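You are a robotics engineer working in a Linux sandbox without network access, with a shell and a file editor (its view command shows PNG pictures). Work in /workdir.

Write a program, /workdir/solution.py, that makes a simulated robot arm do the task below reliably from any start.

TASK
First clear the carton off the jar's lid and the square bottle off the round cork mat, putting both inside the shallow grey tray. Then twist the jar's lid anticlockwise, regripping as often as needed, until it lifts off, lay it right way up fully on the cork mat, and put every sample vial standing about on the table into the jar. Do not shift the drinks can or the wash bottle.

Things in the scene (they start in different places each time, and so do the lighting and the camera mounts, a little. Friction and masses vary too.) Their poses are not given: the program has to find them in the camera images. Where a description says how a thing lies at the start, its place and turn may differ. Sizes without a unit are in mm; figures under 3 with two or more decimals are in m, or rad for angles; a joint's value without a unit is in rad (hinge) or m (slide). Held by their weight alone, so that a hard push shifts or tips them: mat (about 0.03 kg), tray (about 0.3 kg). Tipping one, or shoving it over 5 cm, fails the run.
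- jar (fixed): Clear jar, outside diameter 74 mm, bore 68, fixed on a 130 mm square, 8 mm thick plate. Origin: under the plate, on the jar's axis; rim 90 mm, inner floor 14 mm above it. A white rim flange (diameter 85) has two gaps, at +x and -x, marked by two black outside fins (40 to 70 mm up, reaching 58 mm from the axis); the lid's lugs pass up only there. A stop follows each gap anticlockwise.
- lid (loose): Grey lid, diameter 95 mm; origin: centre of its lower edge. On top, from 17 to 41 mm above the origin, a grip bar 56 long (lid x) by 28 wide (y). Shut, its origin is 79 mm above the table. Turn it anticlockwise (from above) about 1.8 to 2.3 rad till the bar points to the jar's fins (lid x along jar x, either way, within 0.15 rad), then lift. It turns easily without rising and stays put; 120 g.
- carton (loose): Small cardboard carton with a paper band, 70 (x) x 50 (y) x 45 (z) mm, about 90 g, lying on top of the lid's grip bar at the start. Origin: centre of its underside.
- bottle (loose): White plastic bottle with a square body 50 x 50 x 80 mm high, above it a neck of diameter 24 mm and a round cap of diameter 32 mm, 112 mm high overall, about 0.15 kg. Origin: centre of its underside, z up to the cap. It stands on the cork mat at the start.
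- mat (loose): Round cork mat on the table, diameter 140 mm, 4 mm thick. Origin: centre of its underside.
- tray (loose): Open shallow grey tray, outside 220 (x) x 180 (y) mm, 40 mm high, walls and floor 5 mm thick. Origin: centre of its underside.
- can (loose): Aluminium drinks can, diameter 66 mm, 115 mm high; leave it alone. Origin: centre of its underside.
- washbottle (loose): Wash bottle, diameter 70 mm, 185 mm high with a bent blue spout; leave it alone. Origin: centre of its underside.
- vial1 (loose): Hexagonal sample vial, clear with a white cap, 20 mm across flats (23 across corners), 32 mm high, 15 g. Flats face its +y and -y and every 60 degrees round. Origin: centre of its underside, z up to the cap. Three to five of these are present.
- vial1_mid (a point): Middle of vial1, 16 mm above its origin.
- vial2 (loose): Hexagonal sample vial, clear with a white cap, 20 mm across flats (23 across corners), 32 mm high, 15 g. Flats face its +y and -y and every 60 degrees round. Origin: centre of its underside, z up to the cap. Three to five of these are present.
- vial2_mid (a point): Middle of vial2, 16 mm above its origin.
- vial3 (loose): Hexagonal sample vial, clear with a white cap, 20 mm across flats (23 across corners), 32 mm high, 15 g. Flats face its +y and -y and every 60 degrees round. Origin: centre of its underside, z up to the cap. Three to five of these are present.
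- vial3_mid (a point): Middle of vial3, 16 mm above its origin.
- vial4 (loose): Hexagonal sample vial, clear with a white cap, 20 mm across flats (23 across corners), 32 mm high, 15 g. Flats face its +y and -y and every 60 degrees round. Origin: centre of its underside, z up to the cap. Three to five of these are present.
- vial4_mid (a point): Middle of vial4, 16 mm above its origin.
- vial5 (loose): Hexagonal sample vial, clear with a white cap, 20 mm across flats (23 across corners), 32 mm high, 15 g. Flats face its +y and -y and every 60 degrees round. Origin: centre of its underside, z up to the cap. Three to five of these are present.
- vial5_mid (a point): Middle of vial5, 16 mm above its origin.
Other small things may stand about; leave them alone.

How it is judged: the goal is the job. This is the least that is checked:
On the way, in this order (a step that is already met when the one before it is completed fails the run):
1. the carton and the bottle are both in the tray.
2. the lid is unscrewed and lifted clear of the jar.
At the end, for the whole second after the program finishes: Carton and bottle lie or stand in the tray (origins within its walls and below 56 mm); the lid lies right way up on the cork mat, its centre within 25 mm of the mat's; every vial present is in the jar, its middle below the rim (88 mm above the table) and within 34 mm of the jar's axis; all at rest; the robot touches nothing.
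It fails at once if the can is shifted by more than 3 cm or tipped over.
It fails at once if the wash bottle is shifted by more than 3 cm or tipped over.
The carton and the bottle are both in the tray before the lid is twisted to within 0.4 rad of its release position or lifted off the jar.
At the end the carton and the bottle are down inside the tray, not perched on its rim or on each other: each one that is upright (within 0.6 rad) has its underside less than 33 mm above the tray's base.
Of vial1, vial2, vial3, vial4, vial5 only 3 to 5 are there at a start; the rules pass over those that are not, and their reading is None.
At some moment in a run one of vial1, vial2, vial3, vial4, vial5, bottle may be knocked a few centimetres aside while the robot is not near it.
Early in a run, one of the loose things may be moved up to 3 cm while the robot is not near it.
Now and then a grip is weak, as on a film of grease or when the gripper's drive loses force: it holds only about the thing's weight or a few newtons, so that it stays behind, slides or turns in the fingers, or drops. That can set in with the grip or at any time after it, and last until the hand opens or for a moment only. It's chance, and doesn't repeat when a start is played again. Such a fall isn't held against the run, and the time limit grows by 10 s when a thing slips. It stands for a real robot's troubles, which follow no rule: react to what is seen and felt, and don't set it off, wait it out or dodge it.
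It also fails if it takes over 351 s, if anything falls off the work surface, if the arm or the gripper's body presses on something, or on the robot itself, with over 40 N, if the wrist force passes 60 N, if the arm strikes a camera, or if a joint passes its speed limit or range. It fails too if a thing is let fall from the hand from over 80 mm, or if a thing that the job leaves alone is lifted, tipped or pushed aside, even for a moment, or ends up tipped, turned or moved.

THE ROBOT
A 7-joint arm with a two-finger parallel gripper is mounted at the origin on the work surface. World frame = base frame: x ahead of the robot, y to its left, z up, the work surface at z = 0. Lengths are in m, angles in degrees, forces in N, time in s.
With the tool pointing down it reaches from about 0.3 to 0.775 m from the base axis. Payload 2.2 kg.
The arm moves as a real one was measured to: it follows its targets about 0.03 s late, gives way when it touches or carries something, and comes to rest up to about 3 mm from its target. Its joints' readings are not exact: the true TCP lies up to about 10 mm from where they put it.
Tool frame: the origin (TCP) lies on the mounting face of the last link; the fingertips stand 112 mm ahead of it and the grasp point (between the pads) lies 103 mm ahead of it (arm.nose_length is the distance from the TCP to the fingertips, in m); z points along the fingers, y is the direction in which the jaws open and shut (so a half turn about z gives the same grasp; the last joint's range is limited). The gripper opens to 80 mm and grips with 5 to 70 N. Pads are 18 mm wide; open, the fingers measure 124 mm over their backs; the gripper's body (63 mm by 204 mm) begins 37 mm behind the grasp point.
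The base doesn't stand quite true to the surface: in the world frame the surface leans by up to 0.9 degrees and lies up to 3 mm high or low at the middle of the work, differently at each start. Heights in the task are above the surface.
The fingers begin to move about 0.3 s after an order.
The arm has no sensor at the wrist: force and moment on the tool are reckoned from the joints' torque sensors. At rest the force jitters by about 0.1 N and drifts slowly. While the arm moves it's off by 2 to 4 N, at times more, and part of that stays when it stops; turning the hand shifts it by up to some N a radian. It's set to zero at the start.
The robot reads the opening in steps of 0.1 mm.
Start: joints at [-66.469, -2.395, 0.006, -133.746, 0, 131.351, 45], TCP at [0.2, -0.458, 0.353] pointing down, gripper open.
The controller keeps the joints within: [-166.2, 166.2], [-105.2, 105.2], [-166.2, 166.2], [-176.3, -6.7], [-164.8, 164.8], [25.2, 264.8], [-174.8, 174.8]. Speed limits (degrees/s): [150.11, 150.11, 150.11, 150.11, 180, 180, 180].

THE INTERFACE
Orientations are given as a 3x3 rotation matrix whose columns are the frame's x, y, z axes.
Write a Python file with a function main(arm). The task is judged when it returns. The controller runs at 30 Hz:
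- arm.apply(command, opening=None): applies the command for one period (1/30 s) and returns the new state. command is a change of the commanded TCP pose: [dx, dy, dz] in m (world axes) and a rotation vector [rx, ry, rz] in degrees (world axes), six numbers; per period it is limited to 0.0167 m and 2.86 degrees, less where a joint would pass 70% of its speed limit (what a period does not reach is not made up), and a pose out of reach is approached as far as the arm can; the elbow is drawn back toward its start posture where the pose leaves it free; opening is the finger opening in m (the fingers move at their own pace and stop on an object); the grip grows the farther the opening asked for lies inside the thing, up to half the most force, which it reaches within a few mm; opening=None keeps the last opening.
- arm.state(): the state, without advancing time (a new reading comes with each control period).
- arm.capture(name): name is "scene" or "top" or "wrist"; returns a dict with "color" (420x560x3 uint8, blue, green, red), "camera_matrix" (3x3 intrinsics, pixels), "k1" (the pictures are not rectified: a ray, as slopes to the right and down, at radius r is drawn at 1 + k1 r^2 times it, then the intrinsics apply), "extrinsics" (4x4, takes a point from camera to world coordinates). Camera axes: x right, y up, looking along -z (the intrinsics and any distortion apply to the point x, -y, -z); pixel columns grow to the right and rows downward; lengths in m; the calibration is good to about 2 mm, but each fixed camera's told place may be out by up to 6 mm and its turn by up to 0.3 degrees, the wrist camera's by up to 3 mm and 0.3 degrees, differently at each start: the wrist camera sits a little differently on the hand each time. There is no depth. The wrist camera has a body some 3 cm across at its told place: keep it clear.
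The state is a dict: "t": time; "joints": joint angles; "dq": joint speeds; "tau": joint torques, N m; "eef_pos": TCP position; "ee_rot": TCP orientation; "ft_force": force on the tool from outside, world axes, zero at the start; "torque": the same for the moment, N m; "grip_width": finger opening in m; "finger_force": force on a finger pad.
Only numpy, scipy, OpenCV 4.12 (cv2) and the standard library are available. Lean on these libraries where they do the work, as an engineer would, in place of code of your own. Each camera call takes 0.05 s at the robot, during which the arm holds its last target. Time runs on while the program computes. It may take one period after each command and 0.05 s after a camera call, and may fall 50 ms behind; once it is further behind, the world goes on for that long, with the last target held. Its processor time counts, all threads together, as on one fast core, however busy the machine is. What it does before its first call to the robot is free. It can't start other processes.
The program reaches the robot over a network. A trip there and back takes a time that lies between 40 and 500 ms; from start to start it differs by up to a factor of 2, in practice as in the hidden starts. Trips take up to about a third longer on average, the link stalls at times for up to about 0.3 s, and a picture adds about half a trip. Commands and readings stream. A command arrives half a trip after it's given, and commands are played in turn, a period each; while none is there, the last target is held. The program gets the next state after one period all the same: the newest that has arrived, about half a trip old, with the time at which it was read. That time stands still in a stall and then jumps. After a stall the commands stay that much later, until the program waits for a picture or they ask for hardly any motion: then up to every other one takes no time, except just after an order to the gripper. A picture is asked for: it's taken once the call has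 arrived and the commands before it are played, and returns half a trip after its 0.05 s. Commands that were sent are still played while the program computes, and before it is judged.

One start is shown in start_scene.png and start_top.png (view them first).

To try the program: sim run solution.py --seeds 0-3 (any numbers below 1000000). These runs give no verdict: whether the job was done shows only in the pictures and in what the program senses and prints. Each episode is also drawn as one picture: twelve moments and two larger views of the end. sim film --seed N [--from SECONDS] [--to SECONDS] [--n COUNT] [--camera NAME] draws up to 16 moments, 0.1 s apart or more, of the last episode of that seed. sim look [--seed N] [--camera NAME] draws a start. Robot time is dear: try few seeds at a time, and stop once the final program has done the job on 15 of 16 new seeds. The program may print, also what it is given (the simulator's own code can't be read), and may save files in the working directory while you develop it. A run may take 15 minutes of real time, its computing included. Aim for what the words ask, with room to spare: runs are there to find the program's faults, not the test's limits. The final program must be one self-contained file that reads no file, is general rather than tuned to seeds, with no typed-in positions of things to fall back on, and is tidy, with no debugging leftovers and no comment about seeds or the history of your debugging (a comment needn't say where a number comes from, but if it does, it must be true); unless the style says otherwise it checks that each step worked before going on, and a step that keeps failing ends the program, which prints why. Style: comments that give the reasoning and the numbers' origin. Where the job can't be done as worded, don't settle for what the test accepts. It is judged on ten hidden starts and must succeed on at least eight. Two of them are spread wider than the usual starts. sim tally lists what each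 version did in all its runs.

View /workdir/start_scene.png

View /workdir/start_top.png

```bash
cd /workdir; ls -la; sim --help; sim run --help; sim look --help; sim film --help; nproc; python3 -V; python3 -c "import scipy, numpy; print(scipy.__version__, numpy.__version__)"; pip list 2>/dev/null
```

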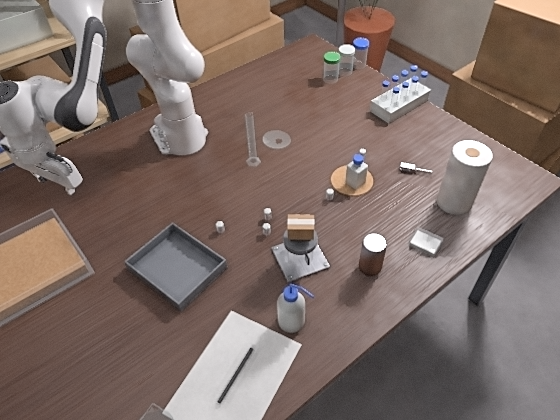

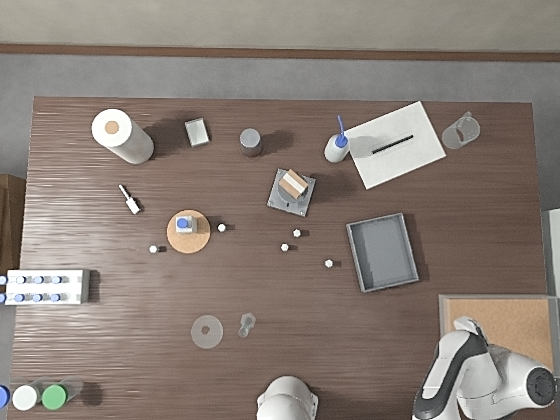

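```text
total 676
drwxr-xr-x  3 agent agent   4096 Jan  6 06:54 .
drwxr-xr-x 23 root  root    4096 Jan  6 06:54 ..
drwxr-xr-x  2 agent agent   4096 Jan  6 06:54 pics
-rw-r--r--  1 agent agent 354038 Jan  1  1970 start_scene.png
-rw-r--r--  1 agent agent 322623 Jan  1  1970 start_top.png
usage: sim [-h] {run,look,film,tally} ...

positional arguments:
  {run,look,film,tally}

options:
  -h, --help            show this help message and exit
usage: sim run [-h] [--seeds SEEDS] [--film] program

positional arguments:
  program

options:
  -h, --help     show this help message and exit
  --seeds SEEDS
  --film
usage: sim look [-h] [--seed SEED] [--camera CAMERA]

options:
  -h, --help       show this help message and exit
  --seed SEED
  --camera CAMERA
usage: sim film [-h] [--seed SEED] [--from START] [--to STOP] [--n N]
                [--camera CAMERA]

options:
  -h, --help       show this help message and exit
  --seed SEED
  --from START
  --to STOP
  --n N
  --camera CAMERA
4
Python 3.13.15
1.16.1 2.3.5
```

```bash
cd /workdir; for s in 0 1 2; do sim look --seed $s; done; sim look --seed 0 --camera wrist;  sim look --seed 0 --camera top; ls -la pics; sim tally
```

```text
picture: /workdir/pics/look_1.png
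picture: /workdir/pics/look_2.png
picture: /workdir/pics/look_3.png
picture: /workdir/pics/look_4.png
picture: /workdir/pics/look_5.png
total 1628
drwxr-xr-x 2 agent agent   4096 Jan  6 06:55 .
drwxr-xr-x 3 agent agent   4096 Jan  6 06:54 ..
-rw-r--r-- 1 agent agent 338274 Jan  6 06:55 look_1.png
-rw-r--r-- 1 agent agent 341790 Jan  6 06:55 look_2.png
-rw-r--r-- 1 agent agent 343732 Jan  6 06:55 look_3.png
-rw-r--r-- 1 agent agent 300993 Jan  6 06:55 look_4.png
-rw-r--r-- 1 agent agent 323949 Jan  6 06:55 look_5.png
no runs yet
```

View /workdir/pics/look_1.png

View /workdir/pics/look_2.png

View /workdir/pics/look_3.png

View /workdir/pics/look_4.png

View /workdir/pics/look_5.png

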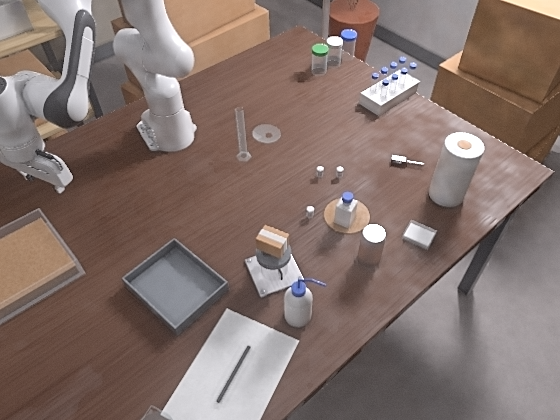

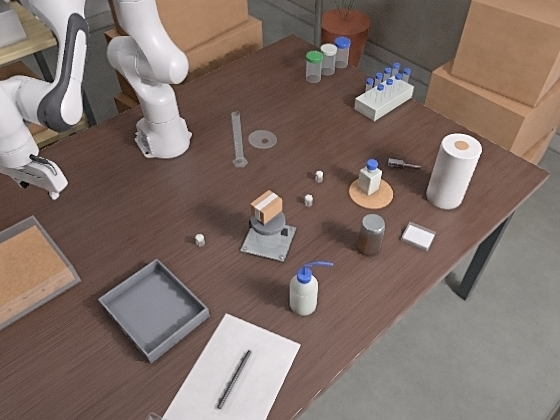

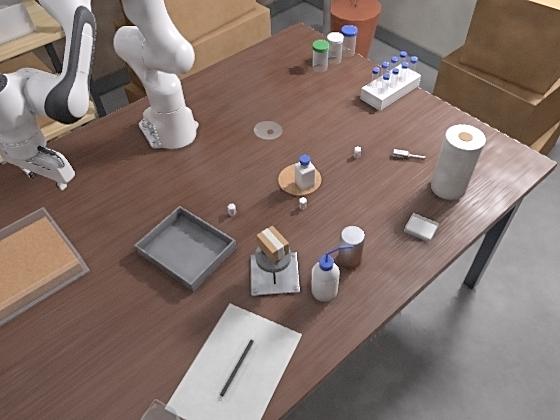

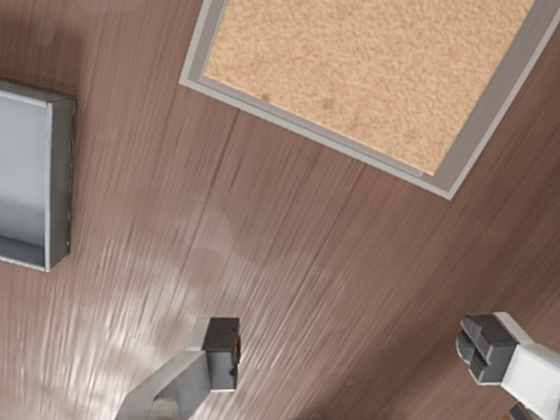

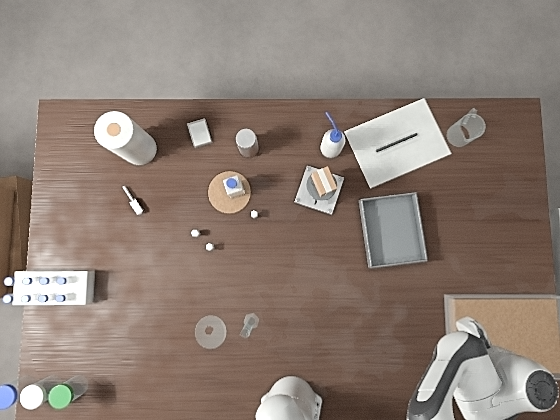

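```bash
cd /workdir; mkdir -p dev/looks; for s in $(seq 0 23); do for c in top scene; do p=$(sim look --seed $s --camera $c | awk '{print $2}'); mv $p dev/looks/${c}_$s.png; done; done
cat > dev/mont.py <<'E'
import cv2,sys,numpy as np
def mont(ims,cols):
    while len(ims)%cols: ims.append(np.zeros_like(ims[0]))
    return np.vstack([np.hstack(ims[i:i+cols]) for i in range(0,len(ims),cols)])
if __name__=="__main__":
    cv2.imwrite(sys.argv[1],mont([cv2.imread(f) for f in sys.argv[3:]],int(sys.argv[2])))
E
python3 - <<'E'
import cv2,sys
sys.path.insert(0,'dev')
from mont import mont
for k in range(2):
    cv2.imwrite(f'dev/m{k}.png',mont([cv2.resize(cv2.imread(f'dev/looks/top_{s}.png')[80:370,70:490],None,fx=1.4,fy=1.4,interpolation=cv2.INTER_CUBIC) for s in range(12*k,12*k+12)],3))
E
```

View /workdir/dev/m0.png

View /workdir/dev/m1.png

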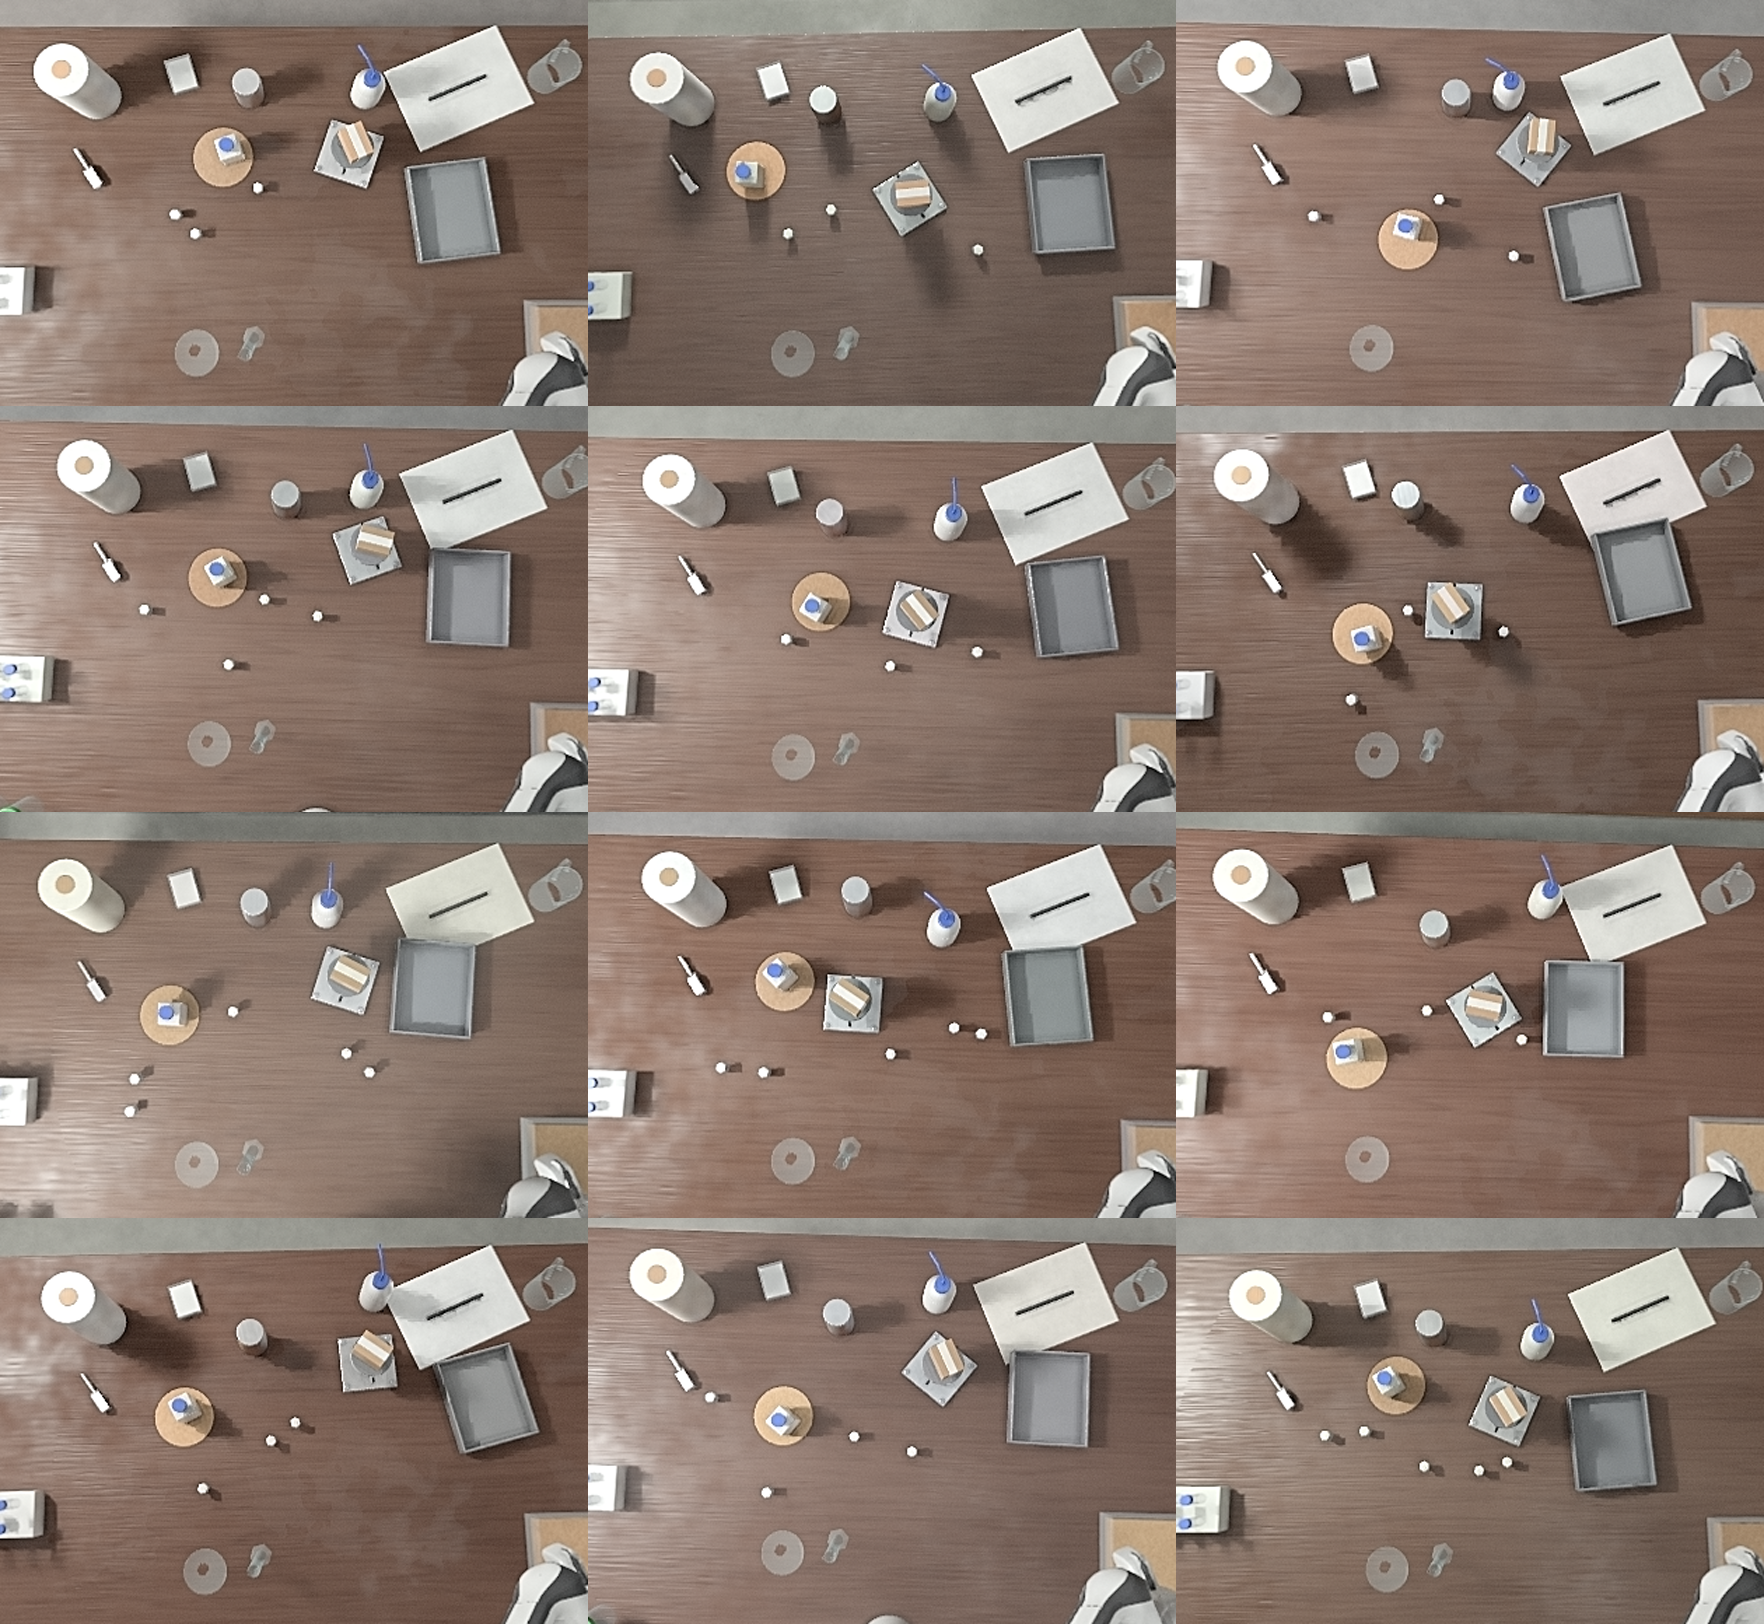

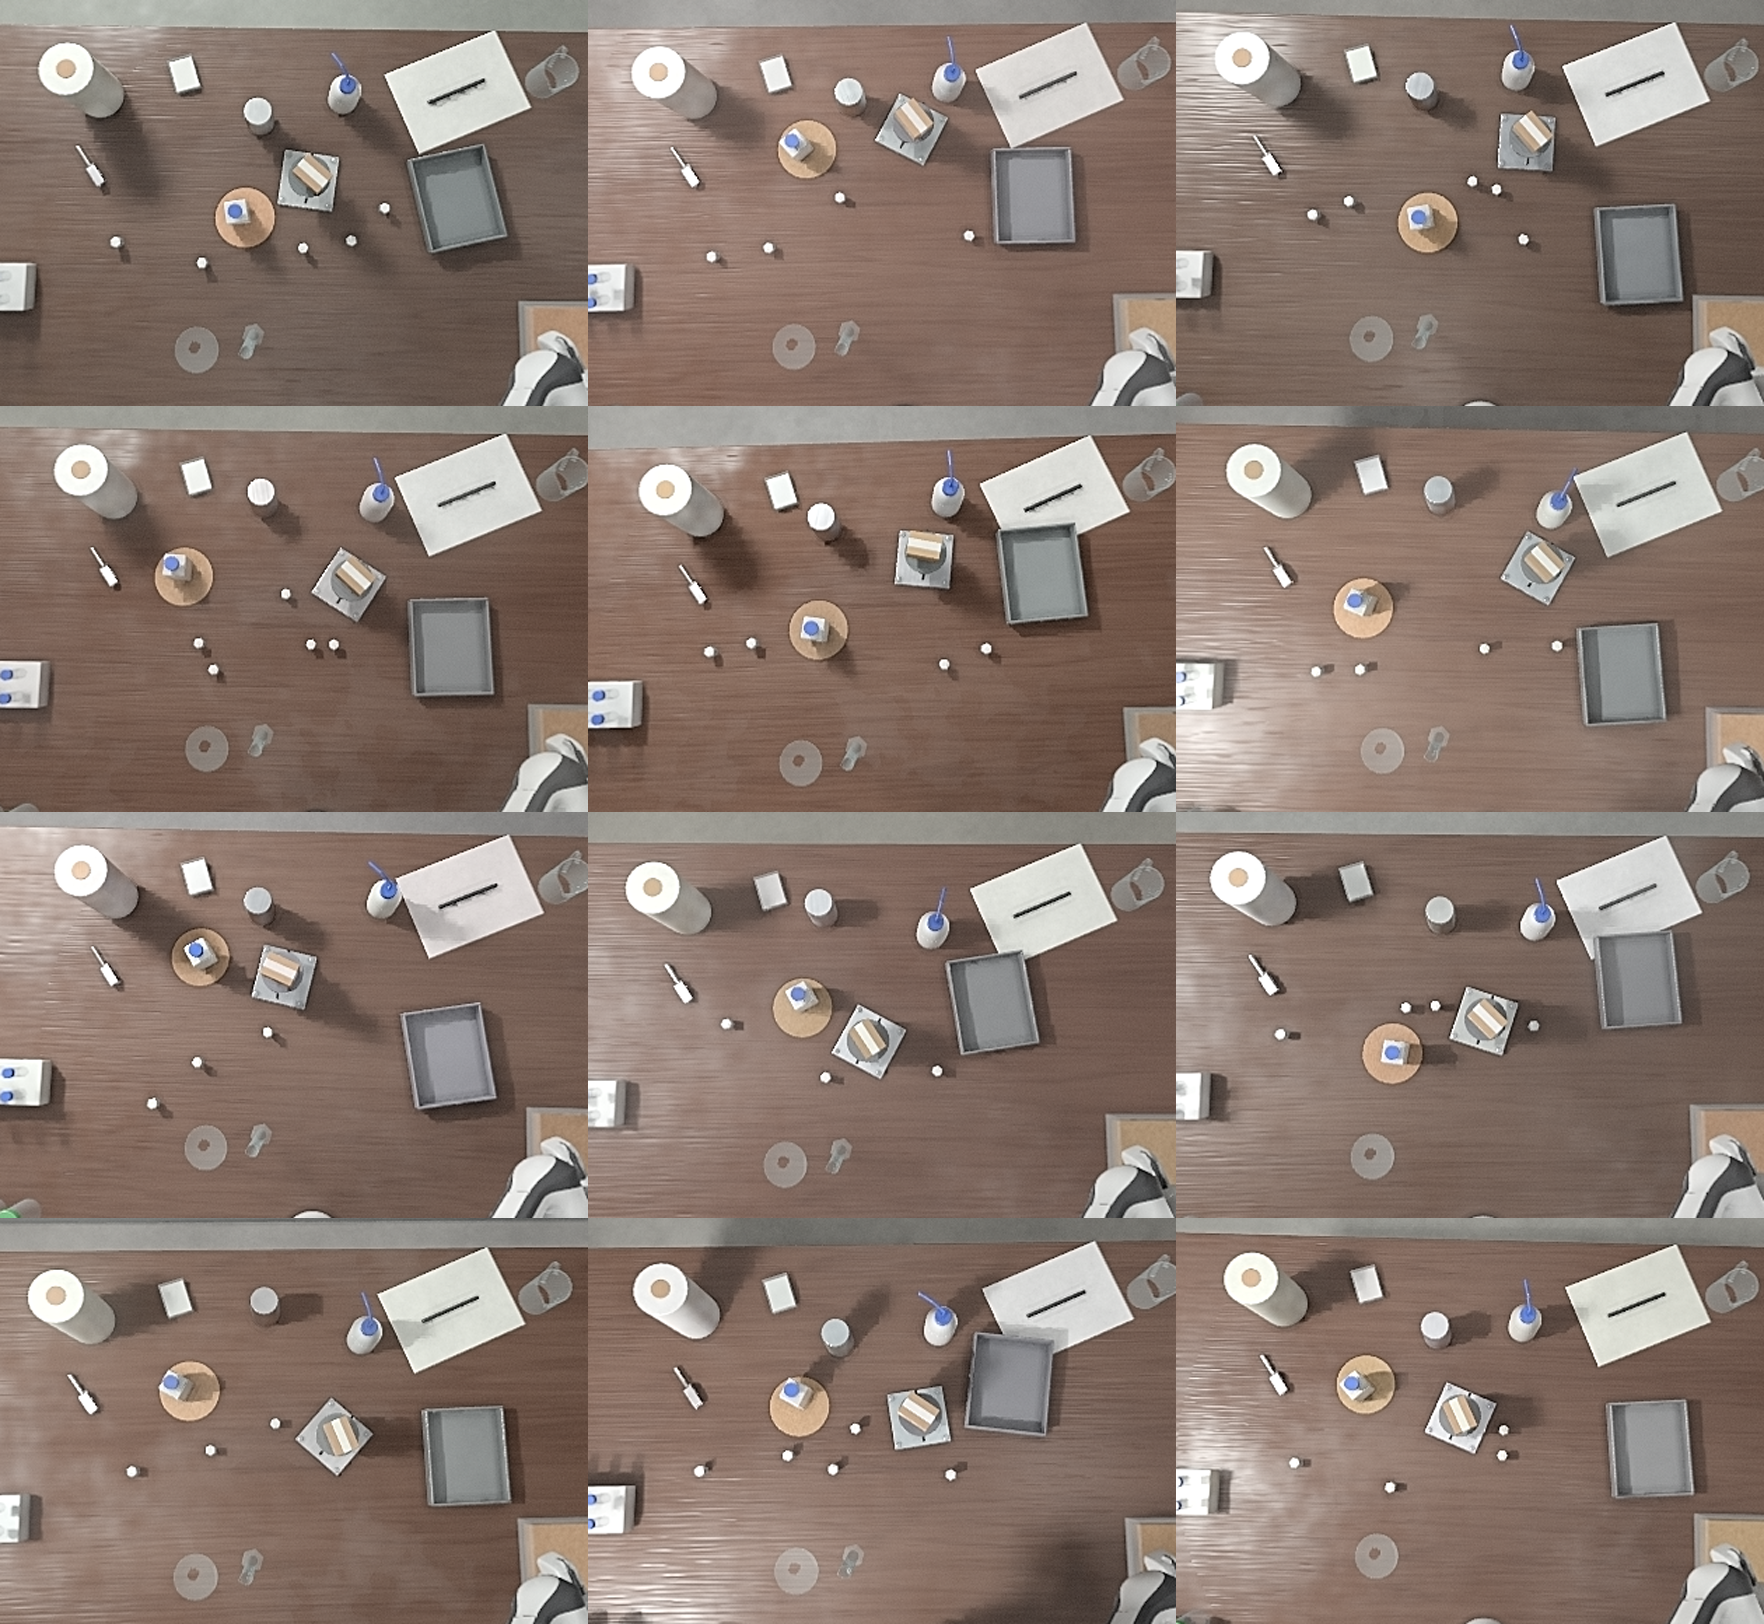

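```bash
cd /workdir; mkdir -p dev/data; cat > dev/probe0.py <<'E'
import numpy as np, pickle, time, os
def main(arm):
    np.set_printoptions(precision=4,suppress=True)
    s=arm.state(); print(s, arm.nose_length, [a for a in dir(arm) if not a.startswith('_')])
    out={}
    for c in ('top','scene','wrist'):
        d=arm.capture(c); out[c]=d
        print(c,arm.state()['t'],d.keys(),d['camera_matrix'],d['k1'],d['extrinsics'],sep='\n')
    s=arm.state()
    T=np.eye(4);T[:3,:3]=s['ee_rot'];T[:3,3]=s['eef_pos']
    print(np.linalg.inv(T)@out['wrist']['extrinsics'])
    n=len(os.listdir('/workdir/dev/data'))
    pickle.dump(out,open(f'/workdir/dev/data/p0_{n}.pkl','wb'))
E
sim run dev/probe0.py --seeds 0; ls dev/data pics
```

```text
seed 0: ran (2.08 s)
  peaks (forces smoothed over 0.04 s; joint_speed as a share of its limit): {'wrist_N': 0.06, 'joint_speed': 0.0}
  printed:
    {'t': 0.0, 'joints': array([ -66.4693,   -2.3966,    0.0065, -133.8346,    0.0022,  131.3293,
             45.002 ]), 'dq': array([-0.1436, -0.0707, -0.1274, -0.0114,  0.0831,  0.2273, -0.0022]), 'tau': array([ -0.0843, -27.3514,  -0.1016,  21.5814,   0.468 ,   2.5777,
             0.0915]), 'eef_pos': array([ 0.1995, -0.4579,  0.3527]), 'ee_rot': array([[ 0.3993, -0.9168, -0.0007],
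           [-0.9168, -0.3993,  0.0017],
           [-0.0019, -0.    , -1.    ]]), 'ft_force': array([0., 0., 0.]), 'torque': array([-0.0025, -0.0016, -0.0037]), 'finger_force': 0.0, 'grip_width': 0.08052000000000001} 0.1122 ['IKError', 'apply', 'capture', 'nose_length', 'state']
    top
    0.175
    dict_keys(['color', 'camera_matrix', 'k1', 'extrinsics'])
    [[401.9626   0.     285.5333]
     [  0.     401.9626 206.7136]
     [  0.       0.       1.    ]]
    0.00978991866361137
    [[-0.0073  0.993  -0.1178  0.4525]
     [-1.     -0.0081 -0.0057  0.0087]
     [-0.0066  0.1177  0.993   1.316 ]
     [ 0.      0.      0.      1.    ]]
    scene
    0.4583
    dict_keys(['color', 'camera_matrix', 'k1', 'extrinsics'])
    [[483.3629   0.     290.3237]
     [  0.     483.3629 213.8053]
     [  0.       0.       1.    ]]
    0.024948885647236026
    [[ 0.6661 -0.5714  0.4794  1.2424]
     [ 0.7458  0.5035 -0.4362 -0.5678]
     [ 0.0079  0.6481  0.7615  1.1412]
     [ 0.      0.      0.      1.    ]]
    wrist
    0.7083
    dict_keys(['color', 'camera_matrix', 'k1', 'extrinsics'])
    [[327.9641   0.     280.8745]
     [  0.     327.9641 207.6752]
     [  0.       0.       1.    ]]
    -0.06441795872335232
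    [[-0.9165  0.3691  0.154   0.2554]
     [-0.4    -0.8467 -0.3509 -0.5242]
     [ 0.0009 -0.3832  0.9237  0.3337]
     [ 0.      0.      0.      1.    ]]
    [[ 0.0007  0.9244  0.3814  0.0831]
     [ 1.     -0.0003 -0.0011 -0.0249]
     [-0.0009  0.3814 -0.9244  0.0189]
     [ 0.      0.      0.      1.    ]]
1 run
dev/data:
p0_0.pkl

pics:
look_1.png
look_2.png
look_3.png
look_4.png
look_5.png
```

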